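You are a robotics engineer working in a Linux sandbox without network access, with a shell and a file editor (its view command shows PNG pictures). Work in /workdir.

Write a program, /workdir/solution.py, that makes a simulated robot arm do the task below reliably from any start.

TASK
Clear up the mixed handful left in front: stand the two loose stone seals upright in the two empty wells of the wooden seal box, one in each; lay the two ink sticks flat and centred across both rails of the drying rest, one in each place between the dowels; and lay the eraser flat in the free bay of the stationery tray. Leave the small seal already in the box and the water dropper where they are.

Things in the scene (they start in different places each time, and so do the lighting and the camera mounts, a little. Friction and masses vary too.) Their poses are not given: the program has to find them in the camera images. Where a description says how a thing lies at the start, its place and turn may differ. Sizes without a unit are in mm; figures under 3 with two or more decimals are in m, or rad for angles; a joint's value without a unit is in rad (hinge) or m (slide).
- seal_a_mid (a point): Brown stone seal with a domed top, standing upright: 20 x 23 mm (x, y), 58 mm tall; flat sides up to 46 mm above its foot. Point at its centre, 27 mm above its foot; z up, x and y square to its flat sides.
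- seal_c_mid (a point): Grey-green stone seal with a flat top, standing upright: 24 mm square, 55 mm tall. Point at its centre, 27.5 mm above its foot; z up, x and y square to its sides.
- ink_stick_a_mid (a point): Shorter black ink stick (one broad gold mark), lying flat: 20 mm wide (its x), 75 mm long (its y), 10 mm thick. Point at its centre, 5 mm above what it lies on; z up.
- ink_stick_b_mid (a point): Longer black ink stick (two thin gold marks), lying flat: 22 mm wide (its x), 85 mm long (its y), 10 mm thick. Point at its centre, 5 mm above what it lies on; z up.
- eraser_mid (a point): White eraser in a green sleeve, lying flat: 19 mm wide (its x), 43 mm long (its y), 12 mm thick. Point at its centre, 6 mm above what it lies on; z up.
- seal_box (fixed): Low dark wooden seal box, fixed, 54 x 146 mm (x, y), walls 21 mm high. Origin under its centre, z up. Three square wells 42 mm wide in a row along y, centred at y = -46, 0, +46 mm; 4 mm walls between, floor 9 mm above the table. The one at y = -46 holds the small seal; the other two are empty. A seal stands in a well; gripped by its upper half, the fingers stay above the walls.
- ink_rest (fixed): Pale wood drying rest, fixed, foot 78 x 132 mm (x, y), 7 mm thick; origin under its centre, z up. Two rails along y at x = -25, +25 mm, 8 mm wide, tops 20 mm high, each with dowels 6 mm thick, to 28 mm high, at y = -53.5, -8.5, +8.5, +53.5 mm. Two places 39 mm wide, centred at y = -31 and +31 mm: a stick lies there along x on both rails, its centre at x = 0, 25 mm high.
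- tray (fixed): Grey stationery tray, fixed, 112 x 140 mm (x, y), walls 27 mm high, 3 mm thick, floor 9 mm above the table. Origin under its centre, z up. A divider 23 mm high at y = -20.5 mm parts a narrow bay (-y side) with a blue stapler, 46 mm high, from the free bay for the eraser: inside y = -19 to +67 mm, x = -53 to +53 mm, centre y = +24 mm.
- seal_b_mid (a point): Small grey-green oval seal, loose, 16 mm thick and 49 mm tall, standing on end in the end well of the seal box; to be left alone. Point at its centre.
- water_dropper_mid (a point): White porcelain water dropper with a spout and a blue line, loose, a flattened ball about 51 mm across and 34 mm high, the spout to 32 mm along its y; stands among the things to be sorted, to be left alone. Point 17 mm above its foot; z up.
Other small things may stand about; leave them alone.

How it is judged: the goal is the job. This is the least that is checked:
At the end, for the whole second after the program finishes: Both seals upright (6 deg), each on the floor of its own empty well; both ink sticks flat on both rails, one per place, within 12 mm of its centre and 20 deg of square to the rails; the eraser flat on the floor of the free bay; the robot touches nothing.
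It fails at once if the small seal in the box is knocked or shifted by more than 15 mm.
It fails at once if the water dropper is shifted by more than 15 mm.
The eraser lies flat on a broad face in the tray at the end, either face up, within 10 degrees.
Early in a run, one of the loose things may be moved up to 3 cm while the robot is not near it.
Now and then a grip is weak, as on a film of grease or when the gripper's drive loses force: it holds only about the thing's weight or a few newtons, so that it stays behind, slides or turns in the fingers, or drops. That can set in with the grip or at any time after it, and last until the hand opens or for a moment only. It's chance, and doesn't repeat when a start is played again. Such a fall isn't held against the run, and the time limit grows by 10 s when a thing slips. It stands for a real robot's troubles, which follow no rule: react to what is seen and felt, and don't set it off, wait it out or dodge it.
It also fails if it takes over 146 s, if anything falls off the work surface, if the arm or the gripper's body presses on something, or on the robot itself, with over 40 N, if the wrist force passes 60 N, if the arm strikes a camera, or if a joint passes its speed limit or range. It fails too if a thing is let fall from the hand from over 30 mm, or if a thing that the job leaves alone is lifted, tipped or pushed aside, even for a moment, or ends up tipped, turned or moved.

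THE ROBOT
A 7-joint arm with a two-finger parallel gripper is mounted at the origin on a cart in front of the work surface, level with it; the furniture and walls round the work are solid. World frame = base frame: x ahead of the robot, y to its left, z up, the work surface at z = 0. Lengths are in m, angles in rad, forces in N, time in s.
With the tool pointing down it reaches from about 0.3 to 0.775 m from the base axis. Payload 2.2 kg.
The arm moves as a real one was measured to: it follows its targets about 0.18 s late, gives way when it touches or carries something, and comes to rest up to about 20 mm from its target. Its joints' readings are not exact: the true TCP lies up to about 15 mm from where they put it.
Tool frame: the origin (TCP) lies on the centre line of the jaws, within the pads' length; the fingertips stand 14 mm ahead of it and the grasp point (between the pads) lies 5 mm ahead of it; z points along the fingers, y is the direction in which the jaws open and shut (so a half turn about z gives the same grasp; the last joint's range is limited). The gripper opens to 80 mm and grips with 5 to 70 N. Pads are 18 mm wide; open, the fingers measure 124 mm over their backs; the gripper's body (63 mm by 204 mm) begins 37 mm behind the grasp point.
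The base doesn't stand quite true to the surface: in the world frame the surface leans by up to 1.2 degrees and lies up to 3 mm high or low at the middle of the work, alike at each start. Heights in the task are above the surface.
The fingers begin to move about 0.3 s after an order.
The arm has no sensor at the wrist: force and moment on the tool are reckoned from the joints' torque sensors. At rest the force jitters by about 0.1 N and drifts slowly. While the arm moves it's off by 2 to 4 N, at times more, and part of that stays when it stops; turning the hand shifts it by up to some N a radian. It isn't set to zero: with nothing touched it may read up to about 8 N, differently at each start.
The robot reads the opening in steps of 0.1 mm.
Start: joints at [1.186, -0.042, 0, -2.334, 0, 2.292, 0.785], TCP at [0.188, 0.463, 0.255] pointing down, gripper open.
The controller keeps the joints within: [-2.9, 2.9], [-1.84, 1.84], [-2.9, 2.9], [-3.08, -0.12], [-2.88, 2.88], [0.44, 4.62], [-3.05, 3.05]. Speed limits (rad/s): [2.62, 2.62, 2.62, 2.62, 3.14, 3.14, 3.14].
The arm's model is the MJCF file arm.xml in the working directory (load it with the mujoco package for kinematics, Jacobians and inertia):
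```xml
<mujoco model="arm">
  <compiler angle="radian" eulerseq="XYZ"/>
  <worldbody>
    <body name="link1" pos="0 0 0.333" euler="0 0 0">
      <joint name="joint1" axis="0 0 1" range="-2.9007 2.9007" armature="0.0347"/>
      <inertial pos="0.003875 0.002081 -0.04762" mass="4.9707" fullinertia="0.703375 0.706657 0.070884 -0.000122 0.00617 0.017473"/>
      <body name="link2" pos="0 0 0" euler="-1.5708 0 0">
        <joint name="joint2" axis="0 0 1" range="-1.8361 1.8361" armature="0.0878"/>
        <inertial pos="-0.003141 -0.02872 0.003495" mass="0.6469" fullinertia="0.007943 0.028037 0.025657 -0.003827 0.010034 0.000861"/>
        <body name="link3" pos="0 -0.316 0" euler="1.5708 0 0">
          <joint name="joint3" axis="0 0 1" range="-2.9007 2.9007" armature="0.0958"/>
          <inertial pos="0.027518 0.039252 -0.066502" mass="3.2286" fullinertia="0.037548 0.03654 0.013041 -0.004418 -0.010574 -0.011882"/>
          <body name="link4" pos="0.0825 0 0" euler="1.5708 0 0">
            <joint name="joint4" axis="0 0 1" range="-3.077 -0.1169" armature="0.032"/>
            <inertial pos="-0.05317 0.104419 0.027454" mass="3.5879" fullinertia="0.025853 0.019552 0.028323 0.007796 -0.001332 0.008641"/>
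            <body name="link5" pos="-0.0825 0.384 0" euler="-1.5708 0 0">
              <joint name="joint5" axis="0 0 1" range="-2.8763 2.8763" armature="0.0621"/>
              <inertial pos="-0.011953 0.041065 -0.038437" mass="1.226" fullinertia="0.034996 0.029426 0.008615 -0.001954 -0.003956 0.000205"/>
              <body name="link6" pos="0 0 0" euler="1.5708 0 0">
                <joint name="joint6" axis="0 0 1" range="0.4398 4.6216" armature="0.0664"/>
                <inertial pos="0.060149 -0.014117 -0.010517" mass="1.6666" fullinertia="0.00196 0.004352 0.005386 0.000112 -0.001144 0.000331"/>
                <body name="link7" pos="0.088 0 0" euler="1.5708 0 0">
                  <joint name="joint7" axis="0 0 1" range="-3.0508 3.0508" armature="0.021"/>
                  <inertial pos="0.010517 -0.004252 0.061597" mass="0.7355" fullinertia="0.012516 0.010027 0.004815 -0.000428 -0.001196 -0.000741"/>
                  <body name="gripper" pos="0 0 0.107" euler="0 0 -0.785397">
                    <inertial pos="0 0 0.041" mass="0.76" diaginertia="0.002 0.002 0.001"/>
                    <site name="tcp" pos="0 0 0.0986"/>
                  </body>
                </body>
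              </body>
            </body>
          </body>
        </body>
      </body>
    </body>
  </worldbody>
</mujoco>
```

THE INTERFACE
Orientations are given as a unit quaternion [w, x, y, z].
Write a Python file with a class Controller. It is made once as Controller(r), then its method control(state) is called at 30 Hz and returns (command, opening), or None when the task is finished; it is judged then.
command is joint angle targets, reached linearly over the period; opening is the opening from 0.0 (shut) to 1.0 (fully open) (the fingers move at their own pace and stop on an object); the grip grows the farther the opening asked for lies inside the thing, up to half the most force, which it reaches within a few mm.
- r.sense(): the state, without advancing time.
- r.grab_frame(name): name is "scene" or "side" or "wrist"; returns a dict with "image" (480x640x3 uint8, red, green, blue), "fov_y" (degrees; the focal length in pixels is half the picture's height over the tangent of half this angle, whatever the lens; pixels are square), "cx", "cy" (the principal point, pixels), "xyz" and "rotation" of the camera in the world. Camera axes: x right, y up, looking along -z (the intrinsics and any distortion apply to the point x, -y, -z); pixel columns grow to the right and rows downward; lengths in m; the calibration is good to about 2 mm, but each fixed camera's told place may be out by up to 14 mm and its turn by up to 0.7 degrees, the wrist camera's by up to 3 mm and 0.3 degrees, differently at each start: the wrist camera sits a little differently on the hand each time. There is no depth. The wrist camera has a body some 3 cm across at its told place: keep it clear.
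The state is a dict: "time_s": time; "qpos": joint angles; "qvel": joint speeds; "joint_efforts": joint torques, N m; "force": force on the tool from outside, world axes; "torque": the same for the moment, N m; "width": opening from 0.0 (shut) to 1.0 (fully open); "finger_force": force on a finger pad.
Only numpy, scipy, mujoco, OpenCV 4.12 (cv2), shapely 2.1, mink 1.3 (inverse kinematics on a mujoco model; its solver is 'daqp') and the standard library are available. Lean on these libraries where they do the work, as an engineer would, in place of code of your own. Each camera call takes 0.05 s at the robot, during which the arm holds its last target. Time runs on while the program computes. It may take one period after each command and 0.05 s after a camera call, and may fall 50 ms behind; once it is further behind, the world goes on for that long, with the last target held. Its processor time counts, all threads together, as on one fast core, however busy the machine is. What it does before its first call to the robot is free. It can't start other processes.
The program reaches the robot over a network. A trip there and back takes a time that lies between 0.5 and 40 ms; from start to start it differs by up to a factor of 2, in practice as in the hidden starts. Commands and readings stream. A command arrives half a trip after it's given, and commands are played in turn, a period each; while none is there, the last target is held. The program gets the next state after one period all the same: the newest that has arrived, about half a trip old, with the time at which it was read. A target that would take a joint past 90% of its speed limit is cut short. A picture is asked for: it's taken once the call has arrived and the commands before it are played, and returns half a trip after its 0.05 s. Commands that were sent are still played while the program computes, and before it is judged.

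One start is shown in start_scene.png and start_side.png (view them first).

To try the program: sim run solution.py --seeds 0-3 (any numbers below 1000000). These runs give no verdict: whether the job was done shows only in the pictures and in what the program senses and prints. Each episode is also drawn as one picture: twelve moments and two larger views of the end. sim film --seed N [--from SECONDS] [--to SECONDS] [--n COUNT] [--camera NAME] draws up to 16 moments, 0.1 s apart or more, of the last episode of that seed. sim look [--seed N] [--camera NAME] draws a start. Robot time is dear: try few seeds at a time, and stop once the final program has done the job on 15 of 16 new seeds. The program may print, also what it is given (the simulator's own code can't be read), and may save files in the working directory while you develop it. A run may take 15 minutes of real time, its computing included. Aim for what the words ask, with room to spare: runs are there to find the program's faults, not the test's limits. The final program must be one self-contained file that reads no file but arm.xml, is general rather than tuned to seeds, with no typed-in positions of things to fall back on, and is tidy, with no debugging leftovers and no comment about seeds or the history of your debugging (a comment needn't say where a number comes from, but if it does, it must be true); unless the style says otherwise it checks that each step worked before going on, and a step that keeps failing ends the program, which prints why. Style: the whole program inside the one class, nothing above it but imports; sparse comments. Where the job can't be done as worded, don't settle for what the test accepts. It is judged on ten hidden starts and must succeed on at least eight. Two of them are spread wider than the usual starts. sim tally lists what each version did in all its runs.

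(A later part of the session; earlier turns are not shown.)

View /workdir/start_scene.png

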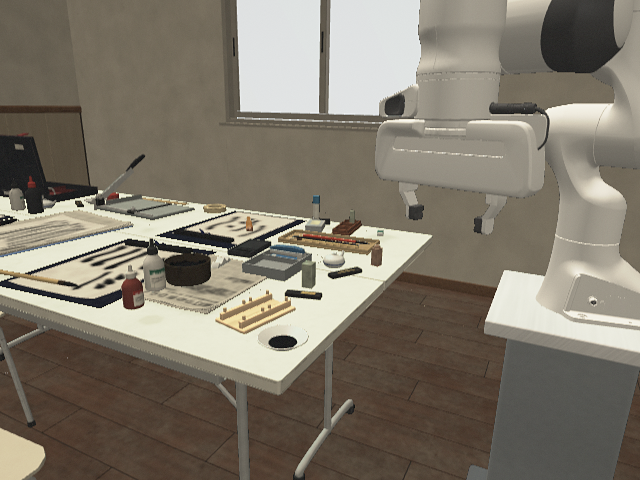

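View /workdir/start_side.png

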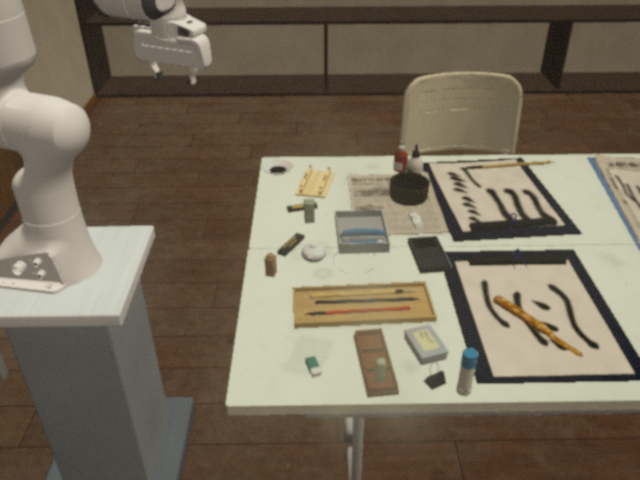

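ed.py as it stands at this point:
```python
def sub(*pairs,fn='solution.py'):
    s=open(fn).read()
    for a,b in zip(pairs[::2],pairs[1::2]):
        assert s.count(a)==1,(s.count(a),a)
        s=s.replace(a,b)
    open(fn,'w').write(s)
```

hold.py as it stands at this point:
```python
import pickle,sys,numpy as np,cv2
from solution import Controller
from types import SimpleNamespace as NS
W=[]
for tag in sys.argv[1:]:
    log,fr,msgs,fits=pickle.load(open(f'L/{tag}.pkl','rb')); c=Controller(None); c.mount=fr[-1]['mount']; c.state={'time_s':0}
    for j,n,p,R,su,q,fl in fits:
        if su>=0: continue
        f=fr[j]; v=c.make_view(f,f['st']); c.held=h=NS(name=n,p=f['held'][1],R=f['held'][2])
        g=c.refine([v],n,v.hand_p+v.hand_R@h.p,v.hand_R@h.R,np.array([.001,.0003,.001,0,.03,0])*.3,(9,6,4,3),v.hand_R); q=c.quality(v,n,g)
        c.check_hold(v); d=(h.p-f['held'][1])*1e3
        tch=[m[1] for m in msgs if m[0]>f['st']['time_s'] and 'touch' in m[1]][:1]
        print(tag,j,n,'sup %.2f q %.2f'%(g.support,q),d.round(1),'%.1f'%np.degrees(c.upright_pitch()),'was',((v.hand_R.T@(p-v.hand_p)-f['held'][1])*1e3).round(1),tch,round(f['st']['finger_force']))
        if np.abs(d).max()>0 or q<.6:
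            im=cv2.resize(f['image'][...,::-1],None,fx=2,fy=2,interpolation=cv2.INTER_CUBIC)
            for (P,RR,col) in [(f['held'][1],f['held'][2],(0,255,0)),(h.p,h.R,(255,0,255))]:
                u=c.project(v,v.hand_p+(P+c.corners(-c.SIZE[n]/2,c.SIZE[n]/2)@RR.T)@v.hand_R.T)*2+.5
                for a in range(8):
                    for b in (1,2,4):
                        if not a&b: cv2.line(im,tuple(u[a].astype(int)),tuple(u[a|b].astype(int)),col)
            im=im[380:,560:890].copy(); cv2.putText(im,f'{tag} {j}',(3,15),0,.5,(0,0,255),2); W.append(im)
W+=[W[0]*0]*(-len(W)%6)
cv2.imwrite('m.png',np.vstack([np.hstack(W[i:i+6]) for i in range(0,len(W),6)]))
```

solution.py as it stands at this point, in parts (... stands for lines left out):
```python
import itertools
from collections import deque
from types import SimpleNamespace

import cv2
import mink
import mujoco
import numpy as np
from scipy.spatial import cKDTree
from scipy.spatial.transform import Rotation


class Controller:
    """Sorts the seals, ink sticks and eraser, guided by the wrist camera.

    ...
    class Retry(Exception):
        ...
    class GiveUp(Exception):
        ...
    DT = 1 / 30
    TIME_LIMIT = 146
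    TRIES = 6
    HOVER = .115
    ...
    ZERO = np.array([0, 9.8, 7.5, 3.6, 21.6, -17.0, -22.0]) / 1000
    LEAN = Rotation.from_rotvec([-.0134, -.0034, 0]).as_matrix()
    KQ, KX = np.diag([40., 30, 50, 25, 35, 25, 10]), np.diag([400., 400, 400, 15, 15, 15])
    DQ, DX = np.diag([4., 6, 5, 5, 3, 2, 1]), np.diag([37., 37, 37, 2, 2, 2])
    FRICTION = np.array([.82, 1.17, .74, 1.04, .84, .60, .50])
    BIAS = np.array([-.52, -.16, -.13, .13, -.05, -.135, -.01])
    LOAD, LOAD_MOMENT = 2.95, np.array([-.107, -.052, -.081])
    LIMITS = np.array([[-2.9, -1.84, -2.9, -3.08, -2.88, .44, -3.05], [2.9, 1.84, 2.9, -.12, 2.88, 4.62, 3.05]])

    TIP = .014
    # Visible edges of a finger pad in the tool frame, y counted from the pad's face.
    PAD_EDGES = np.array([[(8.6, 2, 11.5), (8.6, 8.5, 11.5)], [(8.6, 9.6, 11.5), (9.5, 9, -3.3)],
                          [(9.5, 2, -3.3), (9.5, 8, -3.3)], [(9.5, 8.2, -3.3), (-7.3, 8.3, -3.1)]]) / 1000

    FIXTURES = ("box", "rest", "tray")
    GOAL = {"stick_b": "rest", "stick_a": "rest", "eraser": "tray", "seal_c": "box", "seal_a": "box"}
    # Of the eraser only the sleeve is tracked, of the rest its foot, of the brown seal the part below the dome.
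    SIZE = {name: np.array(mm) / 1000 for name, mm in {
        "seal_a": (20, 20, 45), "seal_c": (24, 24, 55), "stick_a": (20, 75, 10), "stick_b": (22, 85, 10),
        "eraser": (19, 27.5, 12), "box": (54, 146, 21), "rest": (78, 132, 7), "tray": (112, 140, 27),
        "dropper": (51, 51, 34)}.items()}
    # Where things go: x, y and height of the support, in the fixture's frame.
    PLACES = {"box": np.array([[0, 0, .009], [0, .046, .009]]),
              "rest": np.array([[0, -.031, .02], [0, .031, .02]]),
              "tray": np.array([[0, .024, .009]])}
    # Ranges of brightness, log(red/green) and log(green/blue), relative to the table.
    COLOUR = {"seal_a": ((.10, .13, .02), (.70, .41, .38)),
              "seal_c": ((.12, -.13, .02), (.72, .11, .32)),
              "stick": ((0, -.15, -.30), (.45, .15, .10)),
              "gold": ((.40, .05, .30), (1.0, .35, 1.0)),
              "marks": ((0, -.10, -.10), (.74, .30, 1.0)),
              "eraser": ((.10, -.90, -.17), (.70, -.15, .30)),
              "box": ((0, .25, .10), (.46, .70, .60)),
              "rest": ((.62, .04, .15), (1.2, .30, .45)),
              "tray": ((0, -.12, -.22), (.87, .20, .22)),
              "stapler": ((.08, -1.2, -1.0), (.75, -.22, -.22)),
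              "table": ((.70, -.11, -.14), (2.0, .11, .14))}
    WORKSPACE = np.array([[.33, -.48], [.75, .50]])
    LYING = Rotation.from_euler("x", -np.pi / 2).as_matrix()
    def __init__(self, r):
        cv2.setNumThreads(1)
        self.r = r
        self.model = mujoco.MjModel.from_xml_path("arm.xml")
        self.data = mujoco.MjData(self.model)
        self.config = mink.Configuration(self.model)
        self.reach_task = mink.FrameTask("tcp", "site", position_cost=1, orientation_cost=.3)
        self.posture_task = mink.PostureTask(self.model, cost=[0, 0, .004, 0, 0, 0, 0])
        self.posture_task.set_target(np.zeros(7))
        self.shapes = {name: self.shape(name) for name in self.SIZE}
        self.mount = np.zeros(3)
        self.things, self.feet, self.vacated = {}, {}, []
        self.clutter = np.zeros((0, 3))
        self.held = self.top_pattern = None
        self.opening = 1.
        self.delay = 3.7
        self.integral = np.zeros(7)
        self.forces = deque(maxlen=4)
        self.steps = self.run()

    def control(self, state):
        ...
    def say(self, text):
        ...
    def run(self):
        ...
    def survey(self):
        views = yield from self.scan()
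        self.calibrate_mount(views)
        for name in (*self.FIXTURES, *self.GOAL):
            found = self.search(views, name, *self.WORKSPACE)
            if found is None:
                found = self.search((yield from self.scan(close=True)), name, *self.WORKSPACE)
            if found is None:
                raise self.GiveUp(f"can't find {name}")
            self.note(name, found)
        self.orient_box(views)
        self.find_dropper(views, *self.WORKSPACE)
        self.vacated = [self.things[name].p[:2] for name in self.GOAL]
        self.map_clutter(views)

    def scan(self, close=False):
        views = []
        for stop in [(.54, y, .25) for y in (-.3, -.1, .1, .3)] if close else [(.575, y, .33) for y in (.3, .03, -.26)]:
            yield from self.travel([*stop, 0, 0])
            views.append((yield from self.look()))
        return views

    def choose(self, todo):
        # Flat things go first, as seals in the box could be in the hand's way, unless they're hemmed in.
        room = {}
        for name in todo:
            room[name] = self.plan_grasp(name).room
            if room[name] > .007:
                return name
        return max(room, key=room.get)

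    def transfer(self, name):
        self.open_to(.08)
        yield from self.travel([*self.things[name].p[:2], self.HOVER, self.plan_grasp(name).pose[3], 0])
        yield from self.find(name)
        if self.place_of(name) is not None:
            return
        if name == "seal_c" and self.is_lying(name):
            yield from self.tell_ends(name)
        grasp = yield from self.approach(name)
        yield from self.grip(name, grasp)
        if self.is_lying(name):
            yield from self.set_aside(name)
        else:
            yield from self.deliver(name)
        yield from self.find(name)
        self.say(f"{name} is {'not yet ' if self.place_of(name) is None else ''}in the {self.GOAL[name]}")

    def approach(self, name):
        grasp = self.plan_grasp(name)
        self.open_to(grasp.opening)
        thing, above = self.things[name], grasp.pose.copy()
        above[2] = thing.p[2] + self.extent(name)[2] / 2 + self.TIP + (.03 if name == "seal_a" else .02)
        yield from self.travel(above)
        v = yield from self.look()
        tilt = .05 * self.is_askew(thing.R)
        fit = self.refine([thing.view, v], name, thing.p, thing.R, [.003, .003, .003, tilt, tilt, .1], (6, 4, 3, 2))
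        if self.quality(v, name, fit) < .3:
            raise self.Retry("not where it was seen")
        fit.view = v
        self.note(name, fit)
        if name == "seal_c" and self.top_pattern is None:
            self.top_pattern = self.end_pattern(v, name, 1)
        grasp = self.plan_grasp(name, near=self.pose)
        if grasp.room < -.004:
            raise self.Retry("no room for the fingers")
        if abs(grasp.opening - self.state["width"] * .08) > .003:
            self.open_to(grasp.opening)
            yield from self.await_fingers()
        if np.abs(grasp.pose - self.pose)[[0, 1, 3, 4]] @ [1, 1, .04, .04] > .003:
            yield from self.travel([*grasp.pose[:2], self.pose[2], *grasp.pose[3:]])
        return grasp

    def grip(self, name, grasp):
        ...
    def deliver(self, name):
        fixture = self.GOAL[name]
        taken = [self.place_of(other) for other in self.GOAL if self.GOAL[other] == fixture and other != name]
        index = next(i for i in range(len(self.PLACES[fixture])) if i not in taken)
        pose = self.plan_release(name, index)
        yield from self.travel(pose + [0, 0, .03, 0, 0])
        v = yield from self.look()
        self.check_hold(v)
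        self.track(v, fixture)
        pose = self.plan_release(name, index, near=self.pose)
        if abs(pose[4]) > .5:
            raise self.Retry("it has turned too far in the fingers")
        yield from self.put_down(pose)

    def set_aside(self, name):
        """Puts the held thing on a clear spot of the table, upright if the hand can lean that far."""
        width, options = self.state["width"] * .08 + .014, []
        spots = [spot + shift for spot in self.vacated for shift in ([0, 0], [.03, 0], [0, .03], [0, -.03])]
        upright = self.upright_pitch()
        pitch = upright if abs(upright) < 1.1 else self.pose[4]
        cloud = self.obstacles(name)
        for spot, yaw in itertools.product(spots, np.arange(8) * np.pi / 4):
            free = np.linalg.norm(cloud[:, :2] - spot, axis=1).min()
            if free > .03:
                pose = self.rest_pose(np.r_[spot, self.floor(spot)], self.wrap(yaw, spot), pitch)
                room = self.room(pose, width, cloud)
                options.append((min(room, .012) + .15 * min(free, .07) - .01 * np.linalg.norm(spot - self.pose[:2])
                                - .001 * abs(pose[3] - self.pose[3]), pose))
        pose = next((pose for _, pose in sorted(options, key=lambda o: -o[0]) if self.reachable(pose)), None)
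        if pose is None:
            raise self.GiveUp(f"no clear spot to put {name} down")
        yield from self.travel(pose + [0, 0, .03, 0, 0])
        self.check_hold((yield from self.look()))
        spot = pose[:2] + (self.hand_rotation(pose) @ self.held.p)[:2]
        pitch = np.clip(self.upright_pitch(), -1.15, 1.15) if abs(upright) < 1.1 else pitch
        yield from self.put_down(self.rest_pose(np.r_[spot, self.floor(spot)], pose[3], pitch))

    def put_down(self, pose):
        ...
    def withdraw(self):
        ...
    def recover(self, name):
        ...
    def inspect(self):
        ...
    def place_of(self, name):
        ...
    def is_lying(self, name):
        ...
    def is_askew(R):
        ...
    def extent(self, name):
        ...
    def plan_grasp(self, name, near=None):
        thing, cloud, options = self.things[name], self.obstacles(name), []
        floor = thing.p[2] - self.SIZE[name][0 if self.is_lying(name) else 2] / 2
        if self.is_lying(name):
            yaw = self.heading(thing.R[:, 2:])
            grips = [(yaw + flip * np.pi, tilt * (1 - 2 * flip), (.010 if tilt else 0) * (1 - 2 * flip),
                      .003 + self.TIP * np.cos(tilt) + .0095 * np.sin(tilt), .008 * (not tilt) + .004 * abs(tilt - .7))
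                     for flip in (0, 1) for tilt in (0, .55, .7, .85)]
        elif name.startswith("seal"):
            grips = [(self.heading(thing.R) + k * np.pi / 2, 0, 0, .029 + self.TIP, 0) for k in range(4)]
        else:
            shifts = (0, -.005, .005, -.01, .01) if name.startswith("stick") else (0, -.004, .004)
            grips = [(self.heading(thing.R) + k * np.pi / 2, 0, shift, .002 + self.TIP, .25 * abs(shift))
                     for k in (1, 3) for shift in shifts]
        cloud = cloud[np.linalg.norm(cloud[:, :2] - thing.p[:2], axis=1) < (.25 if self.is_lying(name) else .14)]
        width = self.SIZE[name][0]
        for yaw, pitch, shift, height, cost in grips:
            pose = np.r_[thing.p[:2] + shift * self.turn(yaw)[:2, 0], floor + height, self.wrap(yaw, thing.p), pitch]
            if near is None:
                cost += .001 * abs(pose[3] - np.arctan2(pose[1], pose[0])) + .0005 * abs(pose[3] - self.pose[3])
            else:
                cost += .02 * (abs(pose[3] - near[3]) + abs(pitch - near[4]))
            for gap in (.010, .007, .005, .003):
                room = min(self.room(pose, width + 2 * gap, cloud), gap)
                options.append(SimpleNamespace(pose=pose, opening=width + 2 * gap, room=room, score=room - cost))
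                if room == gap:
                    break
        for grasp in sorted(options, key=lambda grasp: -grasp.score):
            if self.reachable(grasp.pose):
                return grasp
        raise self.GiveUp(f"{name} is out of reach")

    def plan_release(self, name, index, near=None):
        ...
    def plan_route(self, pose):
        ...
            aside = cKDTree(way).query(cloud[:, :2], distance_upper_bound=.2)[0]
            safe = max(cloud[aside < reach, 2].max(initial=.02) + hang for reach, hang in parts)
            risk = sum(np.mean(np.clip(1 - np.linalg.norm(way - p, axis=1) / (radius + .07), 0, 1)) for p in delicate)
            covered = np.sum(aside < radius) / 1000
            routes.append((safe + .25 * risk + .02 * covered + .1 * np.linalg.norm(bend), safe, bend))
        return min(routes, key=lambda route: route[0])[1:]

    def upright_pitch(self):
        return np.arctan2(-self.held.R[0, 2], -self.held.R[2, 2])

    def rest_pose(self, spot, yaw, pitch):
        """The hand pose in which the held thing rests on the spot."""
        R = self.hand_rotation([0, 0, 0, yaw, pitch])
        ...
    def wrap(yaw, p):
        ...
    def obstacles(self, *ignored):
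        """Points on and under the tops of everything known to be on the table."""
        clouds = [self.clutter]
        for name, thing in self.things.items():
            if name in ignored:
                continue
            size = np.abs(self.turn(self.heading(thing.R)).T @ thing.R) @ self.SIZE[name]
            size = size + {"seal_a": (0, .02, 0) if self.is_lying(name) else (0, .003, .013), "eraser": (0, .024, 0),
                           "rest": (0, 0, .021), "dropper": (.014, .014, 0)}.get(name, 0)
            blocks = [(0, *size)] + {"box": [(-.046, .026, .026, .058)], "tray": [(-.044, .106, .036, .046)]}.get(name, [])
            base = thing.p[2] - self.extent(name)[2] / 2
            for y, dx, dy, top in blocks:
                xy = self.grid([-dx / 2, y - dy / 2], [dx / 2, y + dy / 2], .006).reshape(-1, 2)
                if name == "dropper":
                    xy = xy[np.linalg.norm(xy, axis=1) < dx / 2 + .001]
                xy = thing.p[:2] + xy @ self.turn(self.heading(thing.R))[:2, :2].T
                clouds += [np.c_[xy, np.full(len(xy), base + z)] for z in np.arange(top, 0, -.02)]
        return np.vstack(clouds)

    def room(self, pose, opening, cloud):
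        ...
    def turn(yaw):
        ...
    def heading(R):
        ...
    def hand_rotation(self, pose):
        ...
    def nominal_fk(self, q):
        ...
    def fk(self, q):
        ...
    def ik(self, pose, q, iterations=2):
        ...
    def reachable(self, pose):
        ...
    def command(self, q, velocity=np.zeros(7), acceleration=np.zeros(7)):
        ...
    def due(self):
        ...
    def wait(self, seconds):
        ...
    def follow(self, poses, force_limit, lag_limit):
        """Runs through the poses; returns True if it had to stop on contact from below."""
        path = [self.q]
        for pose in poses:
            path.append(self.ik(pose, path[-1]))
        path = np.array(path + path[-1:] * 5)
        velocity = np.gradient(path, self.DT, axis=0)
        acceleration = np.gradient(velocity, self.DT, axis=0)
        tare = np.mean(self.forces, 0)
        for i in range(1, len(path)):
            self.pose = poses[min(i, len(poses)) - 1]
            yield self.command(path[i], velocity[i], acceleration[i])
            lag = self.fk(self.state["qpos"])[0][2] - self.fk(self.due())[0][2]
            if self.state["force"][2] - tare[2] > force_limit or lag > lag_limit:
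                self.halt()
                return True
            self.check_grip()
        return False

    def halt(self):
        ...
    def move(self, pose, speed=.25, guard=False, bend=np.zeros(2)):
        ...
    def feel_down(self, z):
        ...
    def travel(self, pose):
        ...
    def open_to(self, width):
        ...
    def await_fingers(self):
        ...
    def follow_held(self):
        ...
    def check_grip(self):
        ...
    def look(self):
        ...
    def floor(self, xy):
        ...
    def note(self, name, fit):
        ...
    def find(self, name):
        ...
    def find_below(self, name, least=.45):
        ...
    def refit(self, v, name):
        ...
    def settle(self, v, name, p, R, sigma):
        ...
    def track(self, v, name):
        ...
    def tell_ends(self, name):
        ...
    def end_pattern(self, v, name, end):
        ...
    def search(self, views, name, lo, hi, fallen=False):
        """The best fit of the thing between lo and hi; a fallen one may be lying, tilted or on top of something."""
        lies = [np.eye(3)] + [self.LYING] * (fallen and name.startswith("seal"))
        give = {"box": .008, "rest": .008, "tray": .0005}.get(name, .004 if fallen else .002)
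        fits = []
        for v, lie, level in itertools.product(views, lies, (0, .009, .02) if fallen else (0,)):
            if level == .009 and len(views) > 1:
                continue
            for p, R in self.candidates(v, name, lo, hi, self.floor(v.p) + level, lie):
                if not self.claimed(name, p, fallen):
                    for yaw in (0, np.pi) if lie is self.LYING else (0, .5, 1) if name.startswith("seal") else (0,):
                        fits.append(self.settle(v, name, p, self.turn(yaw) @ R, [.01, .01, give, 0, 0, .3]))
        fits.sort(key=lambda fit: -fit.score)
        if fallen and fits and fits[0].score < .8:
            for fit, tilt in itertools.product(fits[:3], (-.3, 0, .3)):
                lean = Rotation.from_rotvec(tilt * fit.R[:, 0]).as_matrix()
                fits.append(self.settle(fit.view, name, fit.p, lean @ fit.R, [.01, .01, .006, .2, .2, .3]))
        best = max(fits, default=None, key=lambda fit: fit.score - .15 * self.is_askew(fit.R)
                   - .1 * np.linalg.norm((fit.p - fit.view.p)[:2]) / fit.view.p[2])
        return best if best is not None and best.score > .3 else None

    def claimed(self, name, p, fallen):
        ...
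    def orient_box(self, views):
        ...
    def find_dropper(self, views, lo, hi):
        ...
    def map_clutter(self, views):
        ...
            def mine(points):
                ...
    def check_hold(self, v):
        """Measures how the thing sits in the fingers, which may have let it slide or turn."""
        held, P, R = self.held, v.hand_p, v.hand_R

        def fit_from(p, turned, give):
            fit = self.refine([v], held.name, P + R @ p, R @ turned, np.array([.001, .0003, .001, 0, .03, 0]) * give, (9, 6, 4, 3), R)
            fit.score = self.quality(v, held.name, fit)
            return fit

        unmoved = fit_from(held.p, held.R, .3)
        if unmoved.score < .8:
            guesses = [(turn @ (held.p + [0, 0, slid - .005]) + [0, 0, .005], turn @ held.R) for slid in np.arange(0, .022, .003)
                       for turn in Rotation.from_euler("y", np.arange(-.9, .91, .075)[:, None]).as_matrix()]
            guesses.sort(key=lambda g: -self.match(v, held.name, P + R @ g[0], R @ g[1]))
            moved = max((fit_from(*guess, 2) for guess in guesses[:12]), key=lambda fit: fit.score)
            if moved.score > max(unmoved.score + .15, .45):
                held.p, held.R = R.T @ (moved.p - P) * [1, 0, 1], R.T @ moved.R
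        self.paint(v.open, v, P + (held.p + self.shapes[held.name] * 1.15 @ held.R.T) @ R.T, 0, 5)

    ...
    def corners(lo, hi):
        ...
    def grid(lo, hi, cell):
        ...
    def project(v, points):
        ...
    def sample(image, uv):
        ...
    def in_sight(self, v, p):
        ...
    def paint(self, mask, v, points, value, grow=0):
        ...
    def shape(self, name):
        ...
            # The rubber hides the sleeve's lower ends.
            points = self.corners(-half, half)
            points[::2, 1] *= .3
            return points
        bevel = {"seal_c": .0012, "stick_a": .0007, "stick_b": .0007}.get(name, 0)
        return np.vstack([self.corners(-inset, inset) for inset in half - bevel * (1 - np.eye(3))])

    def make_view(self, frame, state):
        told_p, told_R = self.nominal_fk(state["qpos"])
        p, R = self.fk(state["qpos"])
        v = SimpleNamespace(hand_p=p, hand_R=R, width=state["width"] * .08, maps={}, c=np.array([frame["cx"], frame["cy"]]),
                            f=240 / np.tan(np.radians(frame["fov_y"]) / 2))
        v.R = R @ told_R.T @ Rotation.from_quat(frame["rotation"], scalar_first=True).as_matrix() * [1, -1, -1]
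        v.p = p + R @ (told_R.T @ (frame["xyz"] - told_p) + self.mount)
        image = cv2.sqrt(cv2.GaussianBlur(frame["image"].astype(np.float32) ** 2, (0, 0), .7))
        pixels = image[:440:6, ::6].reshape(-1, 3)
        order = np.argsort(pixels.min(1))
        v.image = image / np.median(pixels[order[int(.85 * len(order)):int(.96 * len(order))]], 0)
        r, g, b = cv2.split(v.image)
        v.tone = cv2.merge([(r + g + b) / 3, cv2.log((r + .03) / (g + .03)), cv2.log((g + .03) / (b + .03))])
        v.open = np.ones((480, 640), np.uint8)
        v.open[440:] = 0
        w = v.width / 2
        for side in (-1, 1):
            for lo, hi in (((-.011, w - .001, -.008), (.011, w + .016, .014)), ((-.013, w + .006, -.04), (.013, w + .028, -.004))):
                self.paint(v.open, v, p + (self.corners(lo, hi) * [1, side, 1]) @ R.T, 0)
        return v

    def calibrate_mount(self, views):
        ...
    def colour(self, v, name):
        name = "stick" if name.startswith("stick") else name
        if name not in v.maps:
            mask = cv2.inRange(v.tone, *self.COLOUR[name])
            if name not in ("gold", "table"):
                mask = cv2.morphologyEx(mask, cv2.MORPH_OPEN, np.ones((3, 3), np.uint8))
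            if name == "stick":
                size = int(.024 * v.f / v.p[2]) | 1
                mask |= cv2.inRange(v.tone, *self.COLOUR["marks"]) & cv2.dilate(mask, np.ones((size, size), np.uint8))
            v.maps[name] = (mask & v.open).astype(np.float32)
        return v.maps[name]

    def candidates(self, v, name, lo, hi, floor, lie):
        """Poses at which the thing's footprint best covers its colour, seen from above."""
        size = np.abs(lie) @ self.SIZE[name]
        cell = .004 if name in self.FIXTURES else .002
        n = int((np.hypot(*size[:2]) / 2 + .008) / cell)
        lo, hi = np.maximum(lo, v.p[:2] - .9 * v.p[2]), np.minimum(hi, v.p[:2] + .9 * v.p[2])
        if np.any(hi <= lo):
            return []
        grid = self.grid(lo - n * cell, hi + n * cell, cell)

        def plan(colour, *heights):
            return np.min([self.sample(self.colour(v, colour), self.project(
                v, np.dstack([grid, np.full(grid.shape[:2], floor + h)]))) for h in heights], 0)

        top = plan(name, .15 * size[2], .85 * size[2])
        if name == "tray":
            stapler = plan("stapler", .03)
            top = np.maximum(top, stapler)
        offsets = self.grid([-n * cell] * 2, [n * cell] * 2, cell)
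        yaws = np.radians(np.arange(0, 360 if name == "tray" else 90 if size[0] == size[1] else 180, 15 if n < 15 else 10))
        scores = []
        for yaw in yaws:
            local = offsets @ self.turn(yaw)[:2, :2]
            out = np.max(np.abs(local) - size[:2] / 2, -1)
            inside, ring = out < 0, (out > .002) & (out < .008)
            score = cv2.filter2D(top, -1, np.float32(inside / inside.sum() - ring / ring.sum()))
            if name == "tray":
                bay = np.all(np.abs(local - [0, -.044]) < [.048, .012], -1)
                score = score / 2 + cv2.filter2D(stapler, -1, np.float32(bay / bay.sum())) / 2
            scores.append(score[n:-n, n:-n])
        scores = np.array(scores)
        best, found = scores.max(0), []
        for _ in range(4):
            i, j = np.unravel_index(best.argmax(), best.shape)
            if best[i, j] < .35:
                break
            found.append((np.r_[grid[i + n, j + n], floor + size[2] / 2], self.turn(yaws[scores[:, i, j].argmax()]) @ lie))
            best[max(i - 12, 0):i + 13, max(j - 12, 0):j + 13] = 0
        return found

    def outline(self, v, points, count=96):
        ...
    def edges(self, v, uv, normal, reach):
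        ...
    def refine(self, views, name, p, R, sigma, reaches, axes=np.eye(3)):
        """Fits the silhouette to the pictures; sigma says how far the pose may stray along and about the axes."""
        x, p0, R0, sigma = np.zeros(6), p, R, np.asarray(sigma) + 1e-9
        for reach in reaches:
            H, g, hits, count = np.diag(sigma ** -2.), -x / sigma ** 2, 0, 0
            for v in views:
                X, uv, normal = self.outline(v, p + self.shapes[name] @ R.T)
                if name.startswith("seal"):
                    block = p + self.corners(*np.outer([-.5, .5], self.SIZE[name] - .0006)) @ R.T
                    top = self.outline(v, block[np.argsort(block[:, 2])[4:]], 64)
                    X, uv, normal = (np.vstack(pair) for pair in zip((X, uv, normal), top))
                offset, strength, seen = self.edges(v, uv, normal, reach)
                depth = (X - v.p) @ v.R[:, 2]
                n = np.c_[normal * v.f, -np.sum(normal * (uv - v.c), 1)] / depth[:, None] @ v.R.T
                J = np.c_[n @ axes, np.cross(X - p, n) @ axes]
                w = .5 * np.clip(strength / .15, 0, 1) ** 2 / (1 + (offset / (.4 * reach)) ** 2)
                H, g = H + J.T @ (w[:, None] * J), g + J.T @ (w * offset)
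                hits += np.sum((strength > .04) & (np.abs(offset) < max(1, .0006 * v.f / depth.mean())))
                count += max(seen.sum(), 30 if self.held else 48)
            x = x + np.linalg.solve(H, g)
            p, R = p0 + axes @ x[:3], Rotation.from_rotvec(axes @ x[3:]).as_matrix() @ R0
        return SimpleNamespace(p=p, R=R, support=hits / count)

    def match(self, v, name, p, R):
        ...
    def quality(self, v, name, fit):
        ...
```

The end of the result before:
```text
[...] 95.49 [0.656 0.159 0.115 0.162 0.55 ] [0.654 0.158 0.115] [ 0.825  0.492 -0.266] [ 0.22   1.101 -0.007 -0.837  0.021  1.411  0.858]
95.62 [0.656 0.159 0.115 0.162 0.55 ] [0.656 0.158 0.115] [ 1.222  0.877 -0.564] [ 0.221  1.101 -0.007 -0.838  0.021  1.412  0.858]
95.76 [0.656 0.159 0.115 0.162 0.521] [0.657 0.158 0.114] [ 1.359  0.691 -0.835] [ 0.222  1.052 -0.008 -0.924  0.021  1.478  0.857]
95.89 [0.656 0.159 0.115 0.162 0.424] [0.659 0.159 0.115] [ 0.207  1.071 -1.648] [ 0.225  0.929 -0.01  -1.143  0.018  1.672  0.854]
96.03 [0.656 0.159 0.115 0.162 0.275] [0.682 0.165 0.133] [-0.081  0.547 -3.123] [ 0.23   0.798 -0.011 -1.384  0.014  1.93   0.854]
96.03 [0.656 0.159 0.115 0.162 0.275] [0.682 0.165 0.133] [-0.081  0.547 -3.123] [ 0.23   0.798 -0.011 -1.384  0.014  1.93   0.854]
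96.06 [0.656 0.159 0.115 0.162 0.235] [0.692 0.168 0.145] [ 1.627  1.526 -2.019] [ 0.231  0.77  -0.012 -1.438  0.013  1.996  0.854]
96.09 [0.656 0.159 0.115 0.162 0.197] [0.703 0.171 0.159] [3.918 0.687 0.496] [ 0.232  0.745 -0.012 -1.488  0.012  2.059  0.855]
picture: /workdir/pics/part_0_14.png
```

```bash
cd /workdir; cat >> ed.py <<'E'
import re
def swap(name,new,fn='solution.py'):
    s=open(fn).read()
    m=re.search(r'    def %s\(.*?(?=\n    (def |@static|# -----)|\Z)'%name,s,re.S); assert m,name
    open(fn,'w').write(s[:m.start()]+new.strip('\n')+'\n'+s[m.end():])
E
python - <<'E'
from ed import sub,swap
swap('choose','''
    def choose(self, todo):
        """Flat things go first, as seals in the box could get in the hand's way, unless a loose seal does so now."""
        seals = [name for name in todo if name.startswith("seal")]
        score = {name: self.plan_grasp(name, self.obstacles(name)).score for name in todo}
        for name in sorted(set(todo) - set(seals), key=lambda name: (-score[name], name)):
            if score[name] > .005 or self.plan_grasp(name, self.obstacles(name, *seals)).score < score[name] + .002:
                return name
        return max(seals, key=score.get)
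''')
swap('plan_grasp','''
    def grips(self, name):
        """Ways to take the thing: yaw, pitch, shift along the tool's x, and what it costs in mm of room."""
        R = self.things[name].R
        if self.is_lying(name):
            # Leaning over the seal's top, so that it can be stood up by leaning the other way.
            yaw = self.heading(R[:, 2:])
            return ([(yaw, pitch, .01, cost) for pitch, cost in ((.7, 0), (.55, .5), (.85, 1), (0, 8))]
                    + [(yaw + np.pi, pitch, -.01, cost) for pitch, cost in ((-.85, 1), (-.7, 2), (0, 8))])
        if name.startswith("seal"):
            return [(self.heading(R) + k * np.pi / 2, 0, 0, 0) for k in range(4)]
        shifts = (0, .005, .01, .02, .028) if name.startswith("stick") else (0, .004, .008)
        return [(self.heading(R) + k * np.pi / 2, pitch, shift,
                 150 * abs(shift) + (6 + 2 * abs(pitch) if pitch or abs(shift) > .01 else 0))
                for k in (1, 3) for shift in {*shifts, *np.negative(shifts)} for pitch in (0, -.4, .4, -.7, .7)]

    def plan_grasp(self, name, cloud, near=None):
        thing, width, options, best = self.things[name], self.SIZE[name][0], [], None
        cloud = cloud[np.linalg.norm(cloud[:, :2] - thing.p[:2], axis=1) < .2]
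        foot = thing.p[2] - self.SIZE[name][0 if self.is_lying(name) else 2] / 2
        tips = foot + (.003 if self.is_lying(name) else .029 if name.startswith("seal") else .002)
        for yaw, pitch, shift, cost in self.grips(name):
            pose = np.r_[thing.p[:2] + (shift + .005 * np.sin(pitch)) * self.turn(yaw)[:2, 0],
                         tips + self.TIP * np.cos(pitch) + .009 * abs(np.sin(pitch)), self.wrap(yaw, thing.p), pitch]
            if near is None:
                cost += .7 * abs(pose[3] - np.arctan2(pose[1], pose[0])) + .3 * abs(pose[3] - self.pose[3])
            else:
                cost += 20 * (abs(pose[3] - near[3]) + abs(pitch - near[4]))
            options.append((cost / 1000, pose, bool(pitch) or abs(shift) > .01 or self.is_lying(name)))
        for (cost, pose, awkward), gap in itertools.product(sorted(options, key=lambda o: o[0]), (.010, .007, .005, .003)):
            if best is not None and gap - cost <= best.score:
                continue
            room = min(self.room(pose, width + 2 * gap, cloud), gap)
            score = room - cost + 2 * min(room - .002, 0)
            if (best is None or score > best.score) and self.reachable(pose):
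                best = SimpleNamespace(pose=pose, opening=width + 2 * gap, room=room, score=score, awkward=awkward)
        if best is None:
            raise self.GiveUp(f"{name} is out of reach")
        return best
''')
swap('set_aside','''
    def set_aside(self, name):
        """Puts the held thing on a clear spot of the table, the right way up if the hand can lean that far."""
        yield from self.travel(self.plan_aside(name) + [0, 0, .03, 0, 0])
        spot = (self.pose[:3] + self.hand_rotation(self.pose) @ self.held.p)[:2]
        self.check_hold((yield from self.look()))
        yield from self.put_down(self.rest_pose(np.r_[spot, self.floor(spot)], self.pose[3], self.aside_pitch(name)))
''')
sub('''    def upright_pitch(self):''','''    def plan_aside(self, name):
        cloud, pitch, options = self.obstacles(name), self.aside_pitch(name), []
        spots = self.grid(*self.front, .015).reshape(-1, 2)
        free = cKDTree(cloud[:, :2]).query(spots)[0]
        merit = np.minimum(free, .075) - .04 * np.linalg.norm(spots - self.pose[:2], axis=1) + .05 * spots[:, 0]
        for _ in range(5):
            spot, worth = spots[merit.argmax()], merit.max()
            merit[np.linalg.norm(spots - spot, axis=1) < .04] = -1
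            for yaw in self.wrap(np.arange(8) * np.pi / 4, spot):
                pose = self.rest_pose(np.r_[spot, self.floor(spot)], yaw, pitch)
                regrasp = np.r_[spot, self.floor(spot) + .016, yaw, 0]
                room = min(self.room(pose, .04, cloud), .01) + min(self.room(regrasp, .04, cloud), .01) / 2
                options.append((room + .3 * worth - .001 * abs(yaw - self.pose[3]), pose))
        for _, pose in sorted(options, key=lambda o: -o[0]):
            if self.room(pose, .04, cloud) > .002 and self.reachable(pose):
                return pose
        raise self.GiveUp(f"no clear spot to put {name} down")

    def aside_pitch(self, name):
        upright = self.upright_pitch()
        if name.startswith("seal"):
            return upright if abs(upright) < 1.15 else upright - np.sign(upright) * np.pi / 2
        return np.clip(upright, -.72, .72)

    def upright_pitch(self):''',
'''        self.vacated = [self.things[name].p[:2] for name in self.GOAL]
''','''        spots = [self.things[name].p[:2] for name in (*self.GOAL, "dropper")]
        self.front = np.min(spots, 0), np.max(spots, 0)
''',
'self.things, self.feet, self.vacated = {}, {}, []','self.things, self.feet = {}, {}',
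'''        yield from self.travel([*self.things[name].p[:2], self.HOVER, self.plan_grasp(name).pose[3], 0])''','''        yaw = self.plan_grasp(name, self.obstacles(name)).pose[3]
        yield from self.travel([*self.things[name].p[:2], self.HOVER, yaw, 0])''',
'''        if self.is_lying(name):
            yield from self.set_aside(name)
        else:
            yield from self.deliver(name)
''','''        yield from self.set_aside(name) if grasp.awkward else self.deliver(name)
''',
'''        grasp = self.plan_grasp(name)
        self.open_to(grasp.opening)
''','''        grasp = self.plan_grasp(name, self.obstacles(name))
        if grasp.room < -.003:
            raise self.Retry("no room for the hand")
        self.open_to(grasp.opening)
''',
'''        grasp = self.plan_grasp(name, near=self.pose)
        if grasp.room < -.004:
            raise self.Retry("no room for the fingers")
''','''        grasp = self.plan_grasp(name, self.obstacles(name), near=self.pose)
''',
'if abs(pose[4]) > .5:','if abs(pose[4]) > .3:',
'(-.046, .026, .026, .058)','(-.046, .024, .024, .058)',
'''        path = np.array(path + path[-1:] * 5)
''','''        rate = np.abs(np.diff(path, axis=0)).max(0) / self.DT / self.SPEED
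        bend = np.abs(np.diff(path[:1] + path, 2, axis=0)).max(0) / self.DT ** 2 / self.ACCELERATION
        ticks = np.linspace(0, len(poses), round(len(poses) * max(1, rate.max(), np.sqrt(bend.max()))) + 1)
        ticks = np.r_[ticks, [len(poses)] * 5]
        both = np.c_[path, np.vstack([self.pose, poses])]
        path, poses = np.hsplit(CubicSpline(np.arange(len(both)), both, bc_type="clamped")(ticks), [7])
''',
'self.pose = poses[min(i, len(poses)) - 1]','self.pose = poses[i]',
'from scipy.spatial import','from scipy.interpolate import CubicSpline\nfrom scipy.spatial import',
'''
    TIP = .014
''','''    SPEED, ACCELERATION = np.array([1.1, 1.1, 1.1, 1.1, 1.5, 1.5, 2]), np.array([3, 3, 3, 3, 5, 5, 8])

    TIP = .014
''',
'''        if unmoved.score < .8:
''','''        if unmoved.support < .85:
''',
'''            if moved.score > max(unmoved.score + .15, .45):
''','''            before, after = (self.project(v, fit.p + self.shapes[held.name] @ fit.R.T) for fit in (unmoved, moved))
            if moved.score > max(unmoved.score + .15, .45) and np.abs(after - before).max() > 9:
''',
'"eraser": (19, 27.5, 12)','"eraser": (19, 27, 12)',
'''              "stick": ((0''','''              "lit_brown": ((.40, .12, .02), (.80, .36, .33)),
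              "ink": ((0''',
'''            mask = cv2.inRange(v.tone, *self.COLOUR[name])
''','''            mask = cv2.inRange(v.tone, *self.COLOUR["ink" if name == "stick" else name])
''',
'''                    block = p + self.corners(*np.outer([-.5, .5], self.SIZE[name] - .0006)) @ R.T
                    top = self.outline(v, block[np.argsort(block[:, 2])[4:]], 64)
''','''                    top = self.outline(v, self.upper_face(name, p, R), 64)
''',
'''    def make_view(self, frame, state):''','''    def upper_face(self, name, p, R):
        block = p + self.corners(*np.outer([-.5, .5], self.SIZE[name] - .0006)) @ R.T
        return block[np.argsort(block[:, 2])[4:]]

    def make_view(self, frame, state):''',
'''        top = plan(name, .15 * size[2], .85 * size[2])
''','''        top = plan("lit_brown", size[2]) if lit else plan(name, .15 * size[2], .85 * size[2])
''',
'def candidates(self, v, name, lo, hi, floor, lie):','def candidates(self, v, name, lo, hi, floor, lie, lit):',
'''            for p, R in self.candidates(v, name, lo, hi, self.floor(v.p) + level, lie):''','''            for p, R in self.candidates(v, name, lo, hi, self.floor(v.p) + level, lie, name == "seal_a" and level > 0):''',
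'''            if level == .009 and len(views) > 1:
                continue
''','',
'(0, .009, .02) if fallen else (0,)):','levels):',
'''        fits = []
''','''        levels = (0,) if not fallen else (0, .009, .02) if len(views) == 1 else (0, .012)
        fits = []
''')
swap('match','''
    def contrast(self, v, points, inner, outer):
        """Share of one colour inside the silhouette, less the share of another just outside."""
        _, uv, normal = self.outline(v, points)
        centre = uv.mean(0)
        rings = ((inner, centre + .85 * (uv - centre)), (inner, centre + .5 * (uv - centre)), (outer, uv + 5 * normal))
        shares = [self.sample(self.colour(v, colour), ring[None]).sum() / max(self.sample(v.open, ring[None]).sum(), 30)
                  for colour, ring in rings]
        return np.dot(shares, [.6, .4, -1])

    def match(self, v, name, p, R):
        points = p + self.shapes[name] @ R.T
        if name == "tray":
            stapler = p + np.linspace([-.04, -.044, .02], [.04, -.044, .02], 9)[None] @ R.T
            blue = self.sample(self.colour(v, "stapler"), self.project(v, stapler)).mean()
            return (self.contrast(v, points, name, "stapler") + blue) / 2
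        score = self.contrast(v, points, name, "ink" if name.startswith("stick") else name)
        if name == "seal_a":
            # Against the brown box only the seal's lit face stands out.
            score = max(score, self.contrast(v, self.upper_face(name, p, R), "lit_brown", "lit_brown"))
        return score
''')
E
cat > chk.py <<'E'
import pickle,sys,time,numpy as np,cv2
from solution import Controller
from types import SimpleNamespace as NS
np.set_printoptions(precision=3,suppress=True,linewidth=170)
def load(tag,j):
    log,fr,msgs,fits=pickle.load(open(f'L/{tag}.pkl','rb')); c=Controller(None); c.mount=fr[-1]['mount']; c.state=fr[j]['st']
    c.things={k:NS(p=p,R=R,seen=True,disturbed=False) for k,(p,R) in fr[j]['things'].items()}; c.q=c.state['qpos']; p,R=c.fk(c.q); c.pose=np.r_[p,c.heading(R),0]
    return c,fr,fits
if __name__=='__main__':
  for tag in sys.argv[1:]:
    c,fr,fits=load(tag,3)
    j=[a[0] for a in fits if a[1]=='seal_a' and a[4]<0]
    if j:
        j=j[0]+1; c,fr,fits=load(tag,j); v=c.make_view(fr[j],fr[j]['st']); f=c.refit(v,'seal_a'); n=c.things['seal_a'].p[:2]; c.things['seal_a'].seen=False
        g=c.search([v],'seal_a',n-.045,n+.045,True)
        print(tag,'seal_a in box sup %.2f q %.2f'%(f.support,f.score),f.p,'search',g and (g.p,round(g.score,2),round(g.R[2,2],2)))
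    c,fr,fits=load(tag,3); c.map_clutter([c.make_view(f,f['st']) for f in fr[:3]]); t=time.process_time()
    print('   first',c.choose(list(c.GOAL)),'t %.2f'%(time.process_time()-t),[(n,round((g:=c.plan_grasp(n,c.obstacles(n))).room*1e3,1),float(g.pose[4]),bool(g.awkward)) for n in c.GOAL])
E
T="216736553 216739285 216746459 216738560 216882740 216880216 216033801"; python chk.py $T | sed 's/np.float64//g'; python hold.py $T | grep -v "\[0. 0. 0.\]"
```

```text
216736553 seal_a in box sup 0.61 q 0.61 [ 0.461 -0.253  0.029] search (array([ 0.461, -0.253,  0.028]), (0.64), (1.0))
   first stick_b t 0.65 [('stick_b', 10.0, 0.0, False), ('stick_a', (2.8), -0.7, True), ('eraser', 10.0, 0.0, False), ('seal_c', 10.0, 0.0, False), ('seal_a', 10.0, 0.0, False)]
216739285 seal_a in box sup 0.64 q 0.64 [0.587 0.367 0.028] search (array([0.587, 0.365, 0.025]), (0.69), (1.0))
   first stick_a t 0.23 [('stick_b', 10.0, 0.0, False), ('stick_a', 10.0, 0.0, False), ('eraser', (6.4), -0.7, True), ('seal_c', 10.0, 0.0, False), ('seal_a', 10.0, 0.0, False)]
216746459 seal_a in box sup 0.76 q 0.76 [ 0.521 -0.258  0.03 ] search (array([ 0.522, -0.259,  0.029]), (0.78), (1.0))
   first stick_a t 0.24 [('stick_b', (8.9), -0.4, True), ('stick_a', 10.0, 0.0, False), ('eraser', 10.0, -0.4, True), ('seal_c', 10.0, 0.0, False), ('seal_a', 10.0, 0.0, False)]
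216738560 seal_a in box sup 0.71 q 0.66 [ 0.574 -0.258  0.031] search (array([ 0.574, -0.259,  0.028]), (0.72), (1.0))
   first stick_a t 0.28 [('stick_b', 10.0, -0.4, True), ('stick_a', 10.0, 0.0, False), ('eraser', (-3.7), 0.0, False), ('seal_c', 10.0, 0.0, False), ('seal_a', 10.0, 0.0, False)]
216882740 seal_a in box sup 0.63 q 0.60 [0.644 0.138 0.031] search (array([0.644, 0.138, 0.031]), (0.6), (1.0))
   first eraser t 0.08 [('stick_b', (6.1), 0.0, False), ('stick_a', 7.0, 0.0, False), ('eraser', 10.0, 0.0, False), ('seal_c', 10.0, 0.0, False), ('seal_a', 10.0, 0.0, False)]
216880216 seal_a in box sup 0.74 q 0.64 [0.602 0.383 0.032] search (array([0.602, 0.383, 0.033]), (0.64), (1.0))
   first stick_b t 0.06 [('stick_b', 10.0, 0.0, False), ('stick_a', (7.5), 0.0, False), ('eraser', (2.0), 0.0, False), ('seal_c', 10.0, 0.0, False), ('seal_a', 10.0, 0.0, False)]
216033801 seal_a in box sup 0.84 q 0.84 [0.633 0.133 0.03 ] search (array([0.633, 0.133, 0.028]), (0.86), (1.0))
   first stick_a t 0.30 [('stick_b', (4.6), -0.7, True), ('stick_a', 10.0, 0.0, False), ('eraser', (-10.7), 0.0, False), ('seal_c', 10.0, 0.0, False), ('seal_a', 10.0, 0.0, False)]
216882740 13 seal_a sup 0.45 q 0.25 [-28.    0.    4.2] -49.5 was [ 0. -0. -0.] ['   touch True at 0.8 mm'] 31
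216882740 22 stick_a sup 0.73 q 0.63 [-1.1  0.   3.5] 3.8 was [-0.9 -0.   3.5] ['   touch True at -1.4 mm'] 35
216882740 26 stick_b sup 0.63 q 0.57 [-0.6 -0.   4. ] -7.3 was [2.8 0.  7. ] ['   touch True at -1.4 mm'] 35
216880216 17 seal_a sup 0.49 q 0.44 [-29.6   0.    6.6] -50.5 was [-0. -0. -0.] ['   touch True at 1.0 mm'] 32
```

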